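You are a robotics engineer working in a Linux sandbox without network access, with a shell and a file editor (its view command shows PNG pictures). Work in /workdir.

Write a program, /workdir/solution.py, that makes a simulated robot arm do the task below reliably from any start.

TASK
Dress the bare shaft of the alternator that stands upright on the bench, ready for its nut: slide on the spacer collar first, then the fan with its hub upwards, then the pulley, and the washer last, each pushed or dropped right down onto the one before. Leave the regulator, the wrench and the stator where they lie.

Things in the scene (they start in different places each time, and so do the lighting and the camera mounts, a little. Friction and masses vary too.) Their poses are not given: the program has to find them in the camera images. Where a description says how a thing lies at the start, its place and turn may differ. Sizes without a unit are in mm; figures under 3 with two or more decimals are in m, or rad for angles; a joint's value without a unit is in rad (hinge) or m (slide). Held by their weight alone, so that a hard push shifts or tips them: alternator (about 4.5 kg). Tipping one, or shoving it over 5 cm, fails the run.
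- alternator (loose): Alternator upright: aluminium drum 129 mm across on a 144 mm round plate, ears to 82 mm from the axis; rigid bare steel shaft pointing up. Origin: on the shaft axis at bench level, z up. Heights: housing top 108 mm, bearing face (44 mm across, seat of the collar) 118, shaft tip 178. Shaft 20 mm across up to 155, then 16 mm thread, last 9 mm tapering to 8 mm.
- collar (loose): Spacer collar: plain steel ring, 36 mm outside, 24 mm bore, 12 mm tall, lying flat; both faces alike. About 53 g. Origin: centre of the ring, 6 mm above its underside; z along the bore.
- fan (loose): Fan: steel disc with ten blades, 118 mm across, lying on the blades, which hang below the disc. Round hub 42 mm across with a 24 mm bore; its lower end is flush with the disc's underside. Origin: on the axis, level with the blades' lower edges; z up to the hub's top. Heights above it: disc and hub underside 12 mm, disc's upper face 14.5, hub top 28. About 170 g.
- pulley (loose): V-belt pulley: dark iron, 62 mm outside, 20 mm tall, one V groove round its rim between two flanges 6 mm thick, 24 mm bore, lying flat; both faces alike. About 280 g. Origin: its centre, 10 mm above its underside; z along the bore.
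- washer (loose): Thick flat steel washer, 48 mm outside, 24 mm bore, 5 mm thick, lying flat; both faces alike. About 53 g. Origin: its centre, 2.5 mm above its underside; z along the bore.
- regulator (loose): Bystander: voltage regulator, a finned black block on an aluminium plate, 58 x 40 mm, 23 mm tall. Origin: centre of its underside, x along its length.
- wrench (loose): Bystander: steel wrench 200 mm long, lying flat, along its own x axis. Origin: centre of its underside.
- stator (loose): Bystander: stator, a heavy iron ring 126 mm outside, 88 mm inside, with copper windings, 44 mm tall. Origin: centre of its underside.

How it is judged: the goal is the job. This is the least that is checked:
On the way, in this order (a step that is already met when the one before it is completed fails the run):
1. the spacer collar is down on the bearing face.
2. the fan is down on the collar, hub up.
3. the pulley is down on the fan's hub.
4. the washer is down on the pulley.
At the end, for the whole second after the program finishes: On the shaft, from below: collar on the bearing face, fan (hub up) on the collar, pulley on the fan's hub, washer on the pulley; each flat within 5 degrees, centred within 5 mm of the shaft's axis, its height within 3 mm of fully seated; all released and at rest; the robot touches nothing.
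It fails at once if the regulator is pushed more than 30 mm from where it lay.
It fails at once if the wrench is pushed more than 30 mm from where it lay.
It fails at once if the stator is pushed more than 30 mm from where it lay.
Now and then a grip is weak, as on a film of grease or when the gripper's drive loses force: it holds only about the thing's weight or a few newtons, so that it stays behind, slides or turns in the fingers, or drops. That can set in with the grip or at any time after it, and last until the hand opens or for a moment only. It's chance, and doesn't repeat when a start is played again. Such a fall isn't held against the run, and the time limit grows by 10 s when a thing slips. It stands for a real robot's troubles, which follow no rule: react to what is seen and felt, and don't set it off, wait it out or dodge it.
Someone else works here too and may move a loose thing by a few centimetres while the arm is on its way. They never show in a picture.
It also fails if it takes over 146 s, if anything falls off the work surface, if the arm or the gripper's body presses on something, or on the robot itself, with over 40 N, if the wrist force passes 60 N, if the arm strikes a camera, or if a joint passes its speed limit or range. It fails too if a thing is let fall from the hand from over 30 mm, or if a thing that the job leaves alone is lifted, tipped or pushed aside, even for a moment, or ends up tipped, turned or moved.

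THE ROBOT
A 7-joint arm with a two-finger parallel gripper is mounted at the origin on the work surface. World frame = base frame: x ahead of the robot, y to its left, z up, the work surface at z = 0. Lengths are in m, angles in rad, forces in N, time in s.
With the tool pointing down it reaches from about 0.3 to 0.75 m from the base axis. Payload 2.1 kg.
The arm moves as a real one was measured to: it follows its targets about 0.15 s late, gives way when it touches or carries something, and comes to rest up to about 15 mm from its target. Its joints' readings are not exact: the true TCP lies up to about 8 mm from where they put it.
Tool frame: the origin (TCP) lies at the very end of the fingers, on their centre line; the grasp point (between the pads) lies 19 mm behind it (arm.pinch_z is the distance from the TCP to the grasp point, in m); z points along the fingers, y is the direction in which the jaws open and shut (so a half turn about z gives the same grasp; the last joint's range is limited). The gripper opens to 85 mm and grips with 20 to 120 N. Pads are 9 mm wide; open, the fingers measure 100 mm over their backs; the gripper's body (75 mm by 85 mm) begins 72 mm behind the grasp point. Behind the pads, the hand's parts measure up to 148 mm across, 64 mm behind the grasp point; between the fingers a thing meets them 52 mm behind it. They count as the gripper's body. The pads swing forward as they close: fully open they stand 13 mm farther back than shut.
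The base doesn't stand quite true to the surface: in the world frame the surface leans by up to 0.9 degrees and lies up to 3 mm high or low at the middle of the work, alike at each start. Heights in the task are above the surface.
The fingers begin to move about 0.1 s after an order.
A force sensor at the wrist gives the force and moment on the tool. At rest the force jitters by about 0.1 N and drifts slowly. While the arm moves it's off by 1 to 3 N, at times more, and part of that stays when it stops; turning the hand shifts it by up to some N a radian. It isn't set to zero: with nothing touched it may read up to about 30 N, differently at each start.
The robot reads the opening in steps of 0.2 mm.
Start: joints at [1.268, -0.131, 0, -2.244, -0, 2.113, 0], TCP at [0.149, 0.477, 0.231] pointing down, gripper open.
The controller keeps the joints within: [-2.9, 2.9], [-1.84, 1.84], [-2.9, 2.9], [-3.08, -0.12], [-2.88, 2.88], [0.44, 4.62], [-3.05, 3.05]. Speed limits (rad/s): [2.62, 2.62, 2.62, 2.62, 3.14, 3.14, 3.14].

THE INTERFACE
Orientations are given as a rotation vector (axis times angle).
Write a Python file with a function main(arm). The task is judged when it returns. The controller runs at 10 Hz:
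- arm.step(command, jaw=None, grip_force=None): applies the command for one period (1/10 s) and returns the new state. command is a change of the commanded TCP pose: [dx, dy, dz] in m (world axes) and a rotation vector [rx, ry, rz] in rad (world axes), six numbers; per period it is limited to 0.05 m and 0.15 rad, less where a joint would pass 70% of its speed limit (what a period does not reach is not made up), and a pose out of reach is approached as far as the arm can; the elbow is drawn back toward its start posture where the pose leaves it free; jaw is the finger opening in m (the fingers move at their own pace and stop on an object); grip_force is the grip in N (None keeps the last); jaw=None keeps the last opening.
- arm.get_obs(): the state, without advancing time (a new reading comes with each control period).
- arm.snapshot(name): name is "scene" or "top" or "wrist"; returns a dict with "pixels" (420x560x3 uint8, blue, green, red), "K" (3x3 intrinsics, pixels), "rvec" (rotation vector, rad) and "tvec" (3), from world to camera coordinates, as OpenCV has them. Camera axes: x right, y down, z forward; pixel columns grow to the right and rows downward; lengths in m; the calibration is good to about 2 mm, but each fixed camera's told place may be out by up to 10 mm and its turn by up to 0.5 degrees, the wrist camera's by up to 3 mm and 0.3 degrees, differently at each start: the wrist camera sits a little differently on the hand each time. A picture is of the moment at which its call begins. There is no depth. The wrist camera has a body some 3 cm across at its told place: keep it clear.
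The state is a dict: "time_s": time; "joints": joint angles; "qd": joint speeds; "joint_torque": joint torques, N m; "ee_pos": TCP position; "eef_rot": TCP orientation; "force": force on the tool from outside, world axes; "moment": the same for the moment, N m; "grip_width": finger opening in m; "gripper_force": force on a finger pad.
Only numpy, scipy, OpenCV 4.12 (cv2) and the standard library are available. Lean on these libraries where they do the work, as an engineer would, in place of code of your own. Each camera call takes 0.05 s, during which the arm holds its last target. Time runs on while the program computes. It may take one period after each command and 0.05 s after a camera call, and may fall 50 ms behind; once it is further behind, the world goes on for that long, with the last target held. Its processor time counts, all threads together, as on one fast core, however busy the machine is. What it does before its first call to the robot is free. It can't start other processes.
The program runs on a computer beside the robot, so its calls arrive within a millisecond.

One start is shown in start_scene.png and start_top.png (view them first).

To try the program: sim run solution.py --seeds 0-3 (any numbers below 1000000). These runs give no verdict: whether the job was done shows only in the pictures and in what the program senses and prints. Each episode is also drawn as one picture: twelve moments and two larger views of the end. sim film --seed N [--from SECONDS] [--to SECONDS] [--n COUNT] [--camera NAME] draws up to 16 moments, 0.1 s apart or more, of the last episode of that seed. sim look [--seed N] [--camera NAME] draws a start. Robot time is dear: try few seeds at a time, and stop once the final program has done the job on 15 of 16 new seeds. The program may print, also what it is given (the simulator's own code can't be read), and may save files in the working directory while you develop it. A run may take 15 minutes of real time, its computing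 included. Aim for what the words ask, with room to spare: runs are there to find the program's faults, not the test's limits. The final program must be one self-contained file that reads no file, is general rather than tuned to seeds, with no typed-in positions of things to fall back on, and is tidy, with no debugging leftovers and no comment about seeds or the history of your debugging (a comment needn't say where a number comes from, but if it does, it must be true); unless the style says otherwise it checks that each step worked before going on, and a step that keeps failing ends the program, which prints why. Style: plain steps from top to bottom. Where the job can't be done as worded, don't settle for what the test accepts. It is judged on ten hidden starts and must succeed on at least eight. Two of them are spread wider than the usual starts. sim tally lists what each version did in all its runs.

```bash
cd /workdir; ls -la; sim --help; nproc; python3 -V
```

View /workdir/start_scene.png

View /workdir/start_top.png

```text
total 640
drwxr-xr-x  3 agent agent   4096 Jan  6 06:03 .
drwxr-xr-x 23 root  root    4096 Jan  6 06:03 ..
drwxr-xr-x  2 agent agent   4096 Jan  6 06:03 pics
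-rw-r--r--  1 agent agent 354587 Jan  1  1970 start_scene.png
-rw-r--r--  1 agent agent 284766 Jan  1  1970 start_top.png
usage: sim [-h] {run,look,film,tally} ...

positional arguments:
  {run,look,film,tally}

options:
  -h, --help            show this help message and exit
4
Python 3.13.15
```

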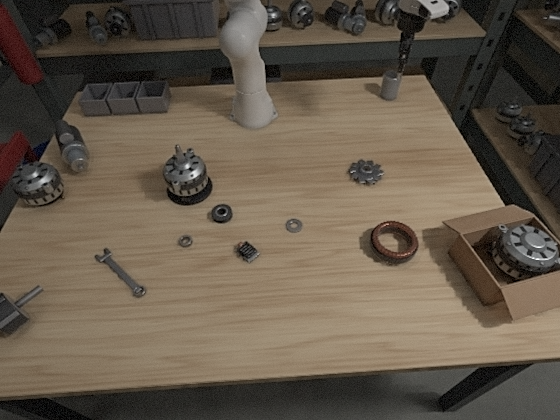

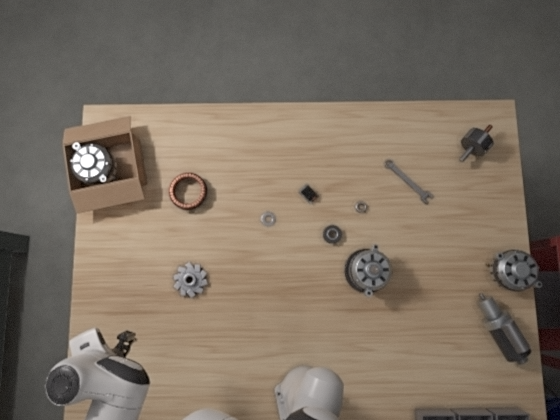

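```bash
cd /workdir; for c in run look film tally; do sim $c --help; done; ls pics; sim tally; python3 -c "import cv2,scipy,numpy;print(cv2.__version__,scipy.__version__,numpy.__version__)"; pip list 2>/dev/null
```

```bash
cd /workdir; sim look --seed 1 --camera wrist; sim look --seed 1 --camera top; ls pics
```

```text
usage: sim run [-h] [--seeds SEEDS] [--film] program

positional arguments:
  program

options:
  -h, --help     show this help message and exit
  --seeds SEEDS
  --film
usage: sim look [-h] [--seed SEED] [--camera CAMERA]

options:
  -h, --help       show this help message and exit
  --seed SEED
  --camera CAMERA
usage: sim film [-h] [--seed SEED] [--from START] [--to STOP] [--n N]
                [--camera CAMERA]

options:
  -h, --help       show this help message and exit
  --seed SEED
  --from START
  --to STOP
  --n N
  --camera CAMERA
usage: sim tally [-h] [program]

positional arguments:
  program

options:
  -h, --help  show this help message and exit
no runs yet
4.12.0 1.16.1 2.3.5
```

```text
picture: /workdir/pics/look_1.png
picture: /workdir/pics/look_2.png
look_1.png
look_2.png
```

View /workdir/pics/look_1.png

View /workdir/pics/look_2.png

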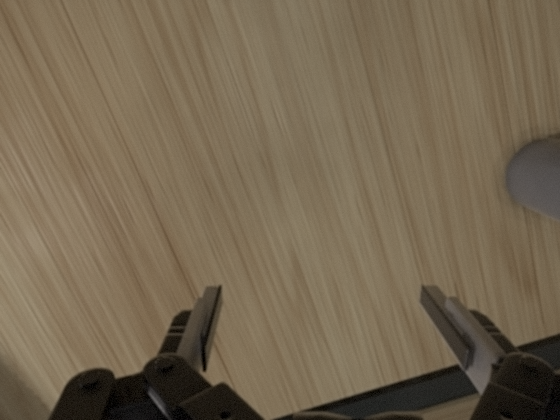

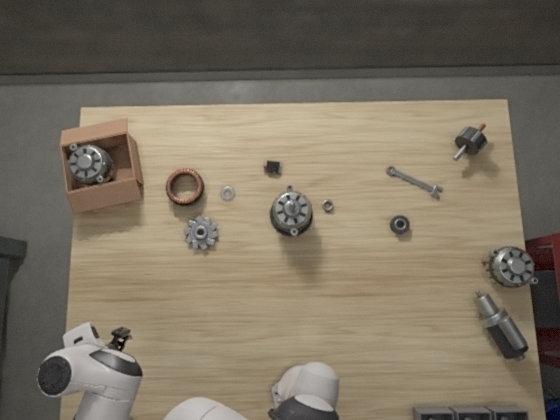

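```bash
cd /workdir; for s in 2 3 4 5 6 7 8 9 10 11 12 13; do sim look --seed $s --camera top; done; python3 -c "
import cv2,numpy as np
I=[cv2.imread(f'pics/look_{i}.png') for i in range(3,15)]
print(I[0].shape)
cv2.imwrite('m.png',np.vstack([np.hstack([i[70:] for i in I[k*3:k*3+3]]) for k in range(4)]))"
cat > probe0.py <<'E'
import numpy as np, cv2, pickle
from scipy.spatial.transform import Rotation as R
def main(arm):
    o=arm.get_obs(); print(o, arm.pinch_z, [a for a in dir(arm) if not a.startswith('_')])
    d={}
    for n in ['scene','top','wrist']:
        s=arm.snapshot(n); d[n]=s
        Rm=R.from_rotvec(np.ravel(s['rvec'])).as_matrix(); c=-Rm.T@np.ravel(s['tvec'])
        print(n,s['K'],c,Rm.T, s.keys())
    Rt=R.from_rotvec(o['eef_rot']).as_matrix()
    print(Rt, 'cam in tool',Rt.T@(c-o['ee_pos']),Rt.T@Rm.T)
    pickle.dump(d,open('p0.pkl','wb'))
E
sim run probe0.py --seeds 0
```

View /workdir/m.png

```text
picture: /workdir/pics/look_3.png
picture: /workdir/pics/look_4.png
picture: /workdir/pics/look_5.png
picture: /workdir/pics/look_6.png
picture: /workdir/pics/look_7.png
picture: /workdir/pics/look_8.png
picture: /workdir/pics/look_9.png
picture: /workdir/pics/look_10.png
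picture: /workdir/pics/look_11.png
picture: /workdir/pics/look_12.png
picture: /workdir/pics/look_13.png
picture: /workdir/pics/look_14.png
(420, 560, 3)
seed 0: ran (1.45 s)
  peaks (forces smoothed over 0.04 s; joint_speed as a share of its limit): {'wrist_N': 0.04, 'joint_speed': 0.0}
  printed:
    {'time_s': 0.0, 'joints': array([ 1.26798873e+00, -1.31981859e-01,  2.20682503e-05, -2.24545448e+00,
           -2.03688939e-07,  2.11255990e+00,  2.14971299e-05]), 'qd': array([-0.00282404, -0.00125569, -0.00227952,  0.00027942,  0.00150516,
            0.00393866,  0.00052239]), 'joint_torque': array([ 7.80084548e-02, -2.61444471e+01, -1.51943492e-02,  2.34197124e+01,
            6.93280172e-01,  2.46035391e+00,  4.60086631e-02]), 'ee_pos': array([0.14889991, 0.47664457, 0.2309407 ]), 'eef_rot': array([ 2.53064184e+00,  1.86065646e+00, -1.15200093e-03]), 'force': array([  7.66921755,  14.97720959, -25.10194194]), 'moment': array([ 0.3760542 , -0.48198524, -0.17379979]), 'gripper_force': 0.0, 'grip_width': 0.085344} 0.0187 ['PlanningError', 'get_obs', 'pinch_z', 'snapshot', 'step']
    scene [[358.03763785   0.         279.10525424]
     [  0.         358.03763785 211.17442723]
     [  0.           0.           1.        ]] [1.15262389 0.04818732 0.8557362 ] [[ 0.00917235  0.79755113 -0.60318162]
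     [ 0.99995294 -0.00540965  0.00805303]
     [ 0.0031597  -0.6032271  -0.79756322]] dict_keys(['pixels', 'K', 'rvec', 'tvec'])
    top [[438.51157565   0.         283.21671553]
     [  0.         438.51157565 213.02965603]
     [  0.           0.           1.        ]] [0.30584345 0.05058469 1.41861141] [[-0.0101535  -0.98462239  0.17440083]
     [-0.99993211  0.00900059 -0.00740037]
     [ 0.00571686 -0.17446413 -0.98464693]] dict_keys(['pixels', 'K', 'rvec', 'tvec'])
    wrist [[406.32483148   0.         274.86121478]
     [  0.         406.32483148 211.95198696]
     [  0.           0.           1.        ]] [0.14568872 0.38950653 0.40296457] [[-9.54366731e-01  2.85106649e-01  8.88726076e-02]
     [ 2.98637078e-01  9.11319780e-01  2.83393992e-01]
     [-1.93853785e-04  2.97002453e-01 -9.54876696e-01]] dict_keys(['pixels', 'K', 'rvec', 'tvec'])
    [[ 2.98200652e-01  9.54503169e-01 -2.69216405e-04]
     [ 9.54502770e-01 -2.98200773e-01 -8.72117511e-04]
     [-9.12719468e-04  3.09820589e-06 -9.99999583e-01]] cam in tool [-0.08428808  0.02292007 -0.17194694] [[ 4.57313725e-04  9.54605163e-01  2.97873754e-01]
     [-9.99999877e-01  3.79857297e-04  3.17919691e-04]
     [ 1.90338259e-04 -2.97873863e-01  9.54605220e-01]]
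1 run
```

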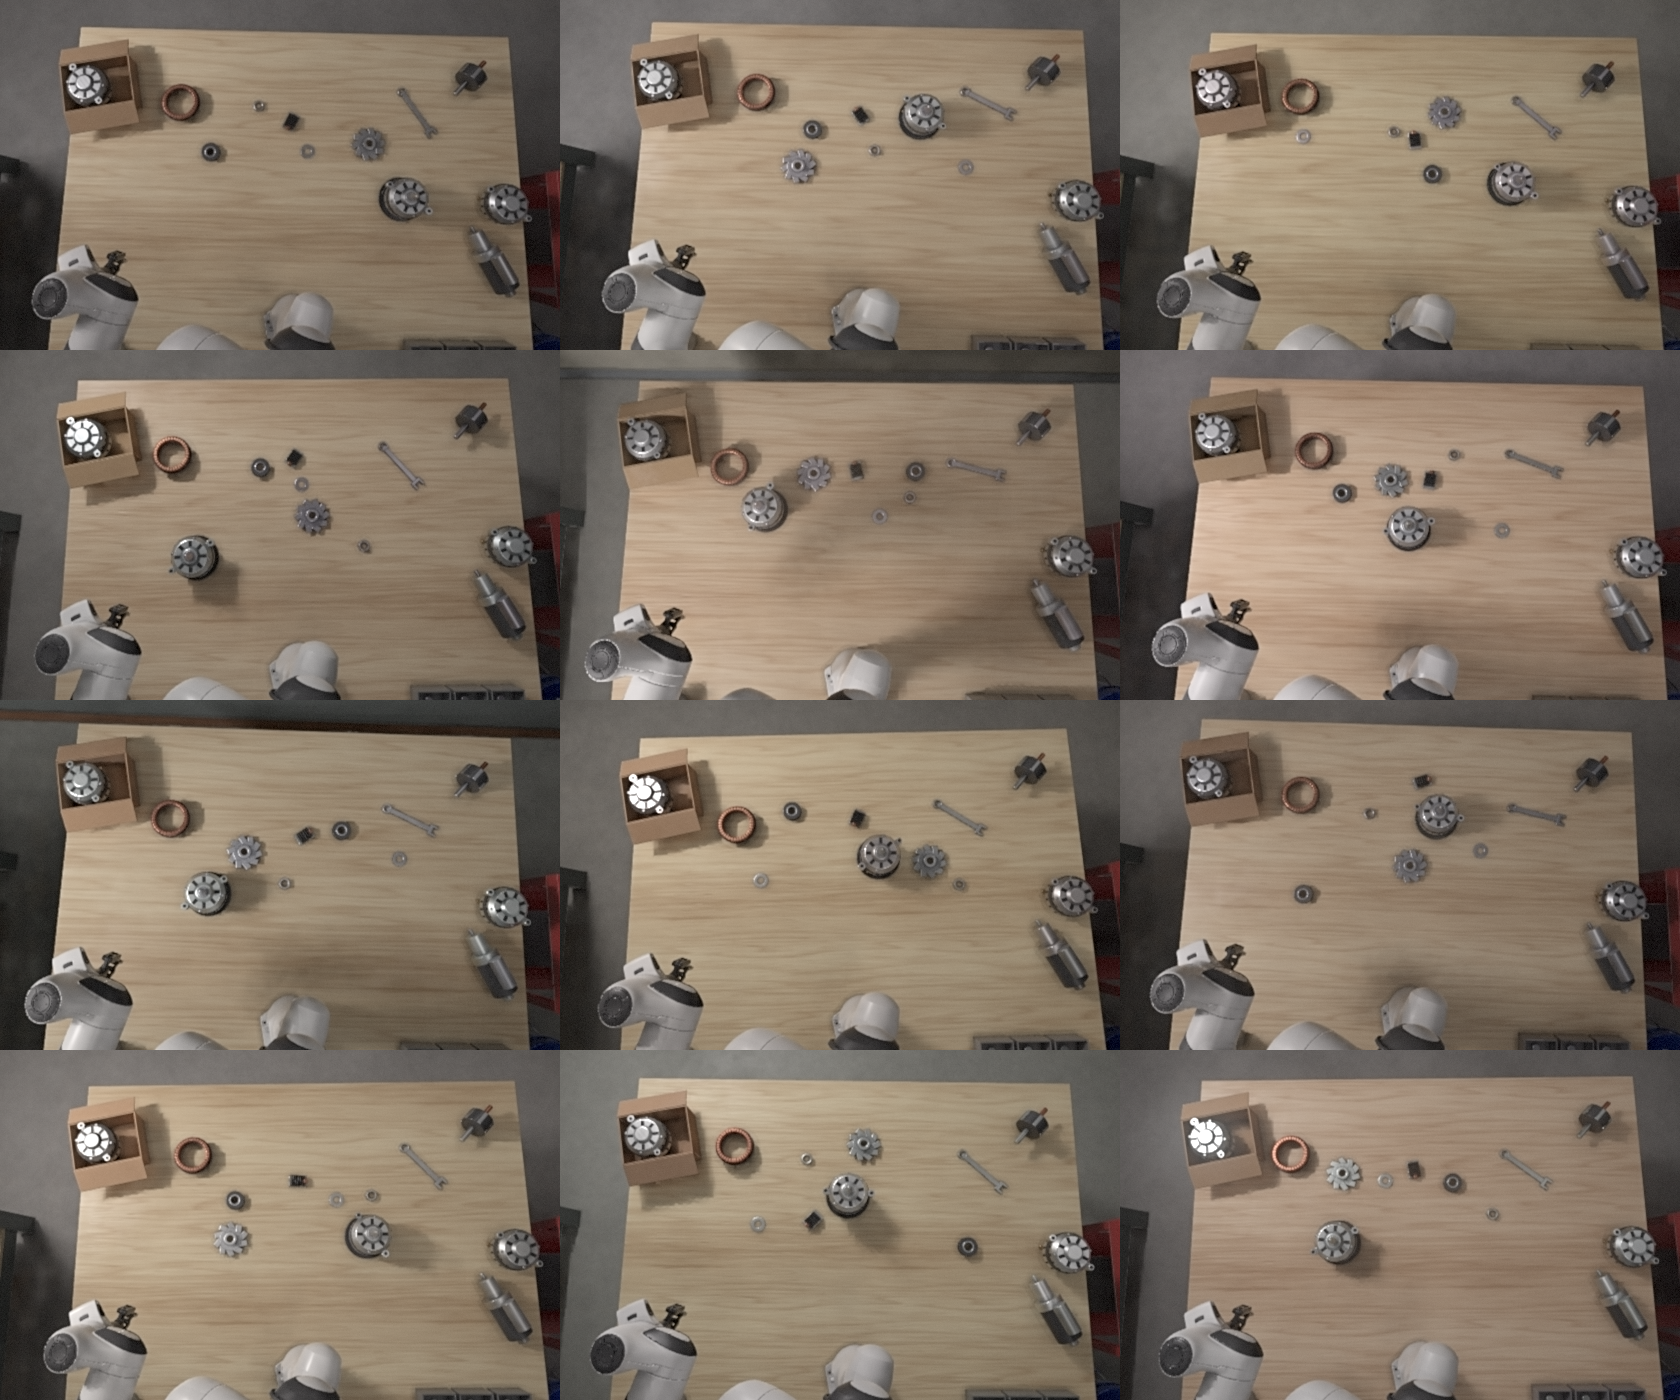

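```bash
cd /workdir; cat > t1.py <<'E'
import cv2,numpy as np
out=[]
for i in [3,6,7,8,10,14]:
    im=cv2.imread(f'pics/look_{i}.png')[120:320,130:460]
    f=cv2.GaussianBlur(im.astype(np.float32),(0,0),.7)+4
    c=np.log(f[...,2]/f[...,0]); m=np.median(c)
    v=np.clip(1-c/m,0,1.2)*210
    print(m)
    out.append(np.hstack([cv2.resize(im,None,fx=2.5,fy=2.5,interpolation=cv2.INTER_CUBIC),cv2.cvtColor(cv2.resize(v.astype(np.uint8),None,fx=2.5,fy=2.5,interpolation=cv2.INTER_CUBIC),8)]))
cv2.imwrite('m.png',np.vstack(out[1:5]))
E
python3 t1.py
```

View /workdir/m.png

```text
0.29567295
0.2915956
0.30447662
0.29799247
0.30432278
0.2898805
```

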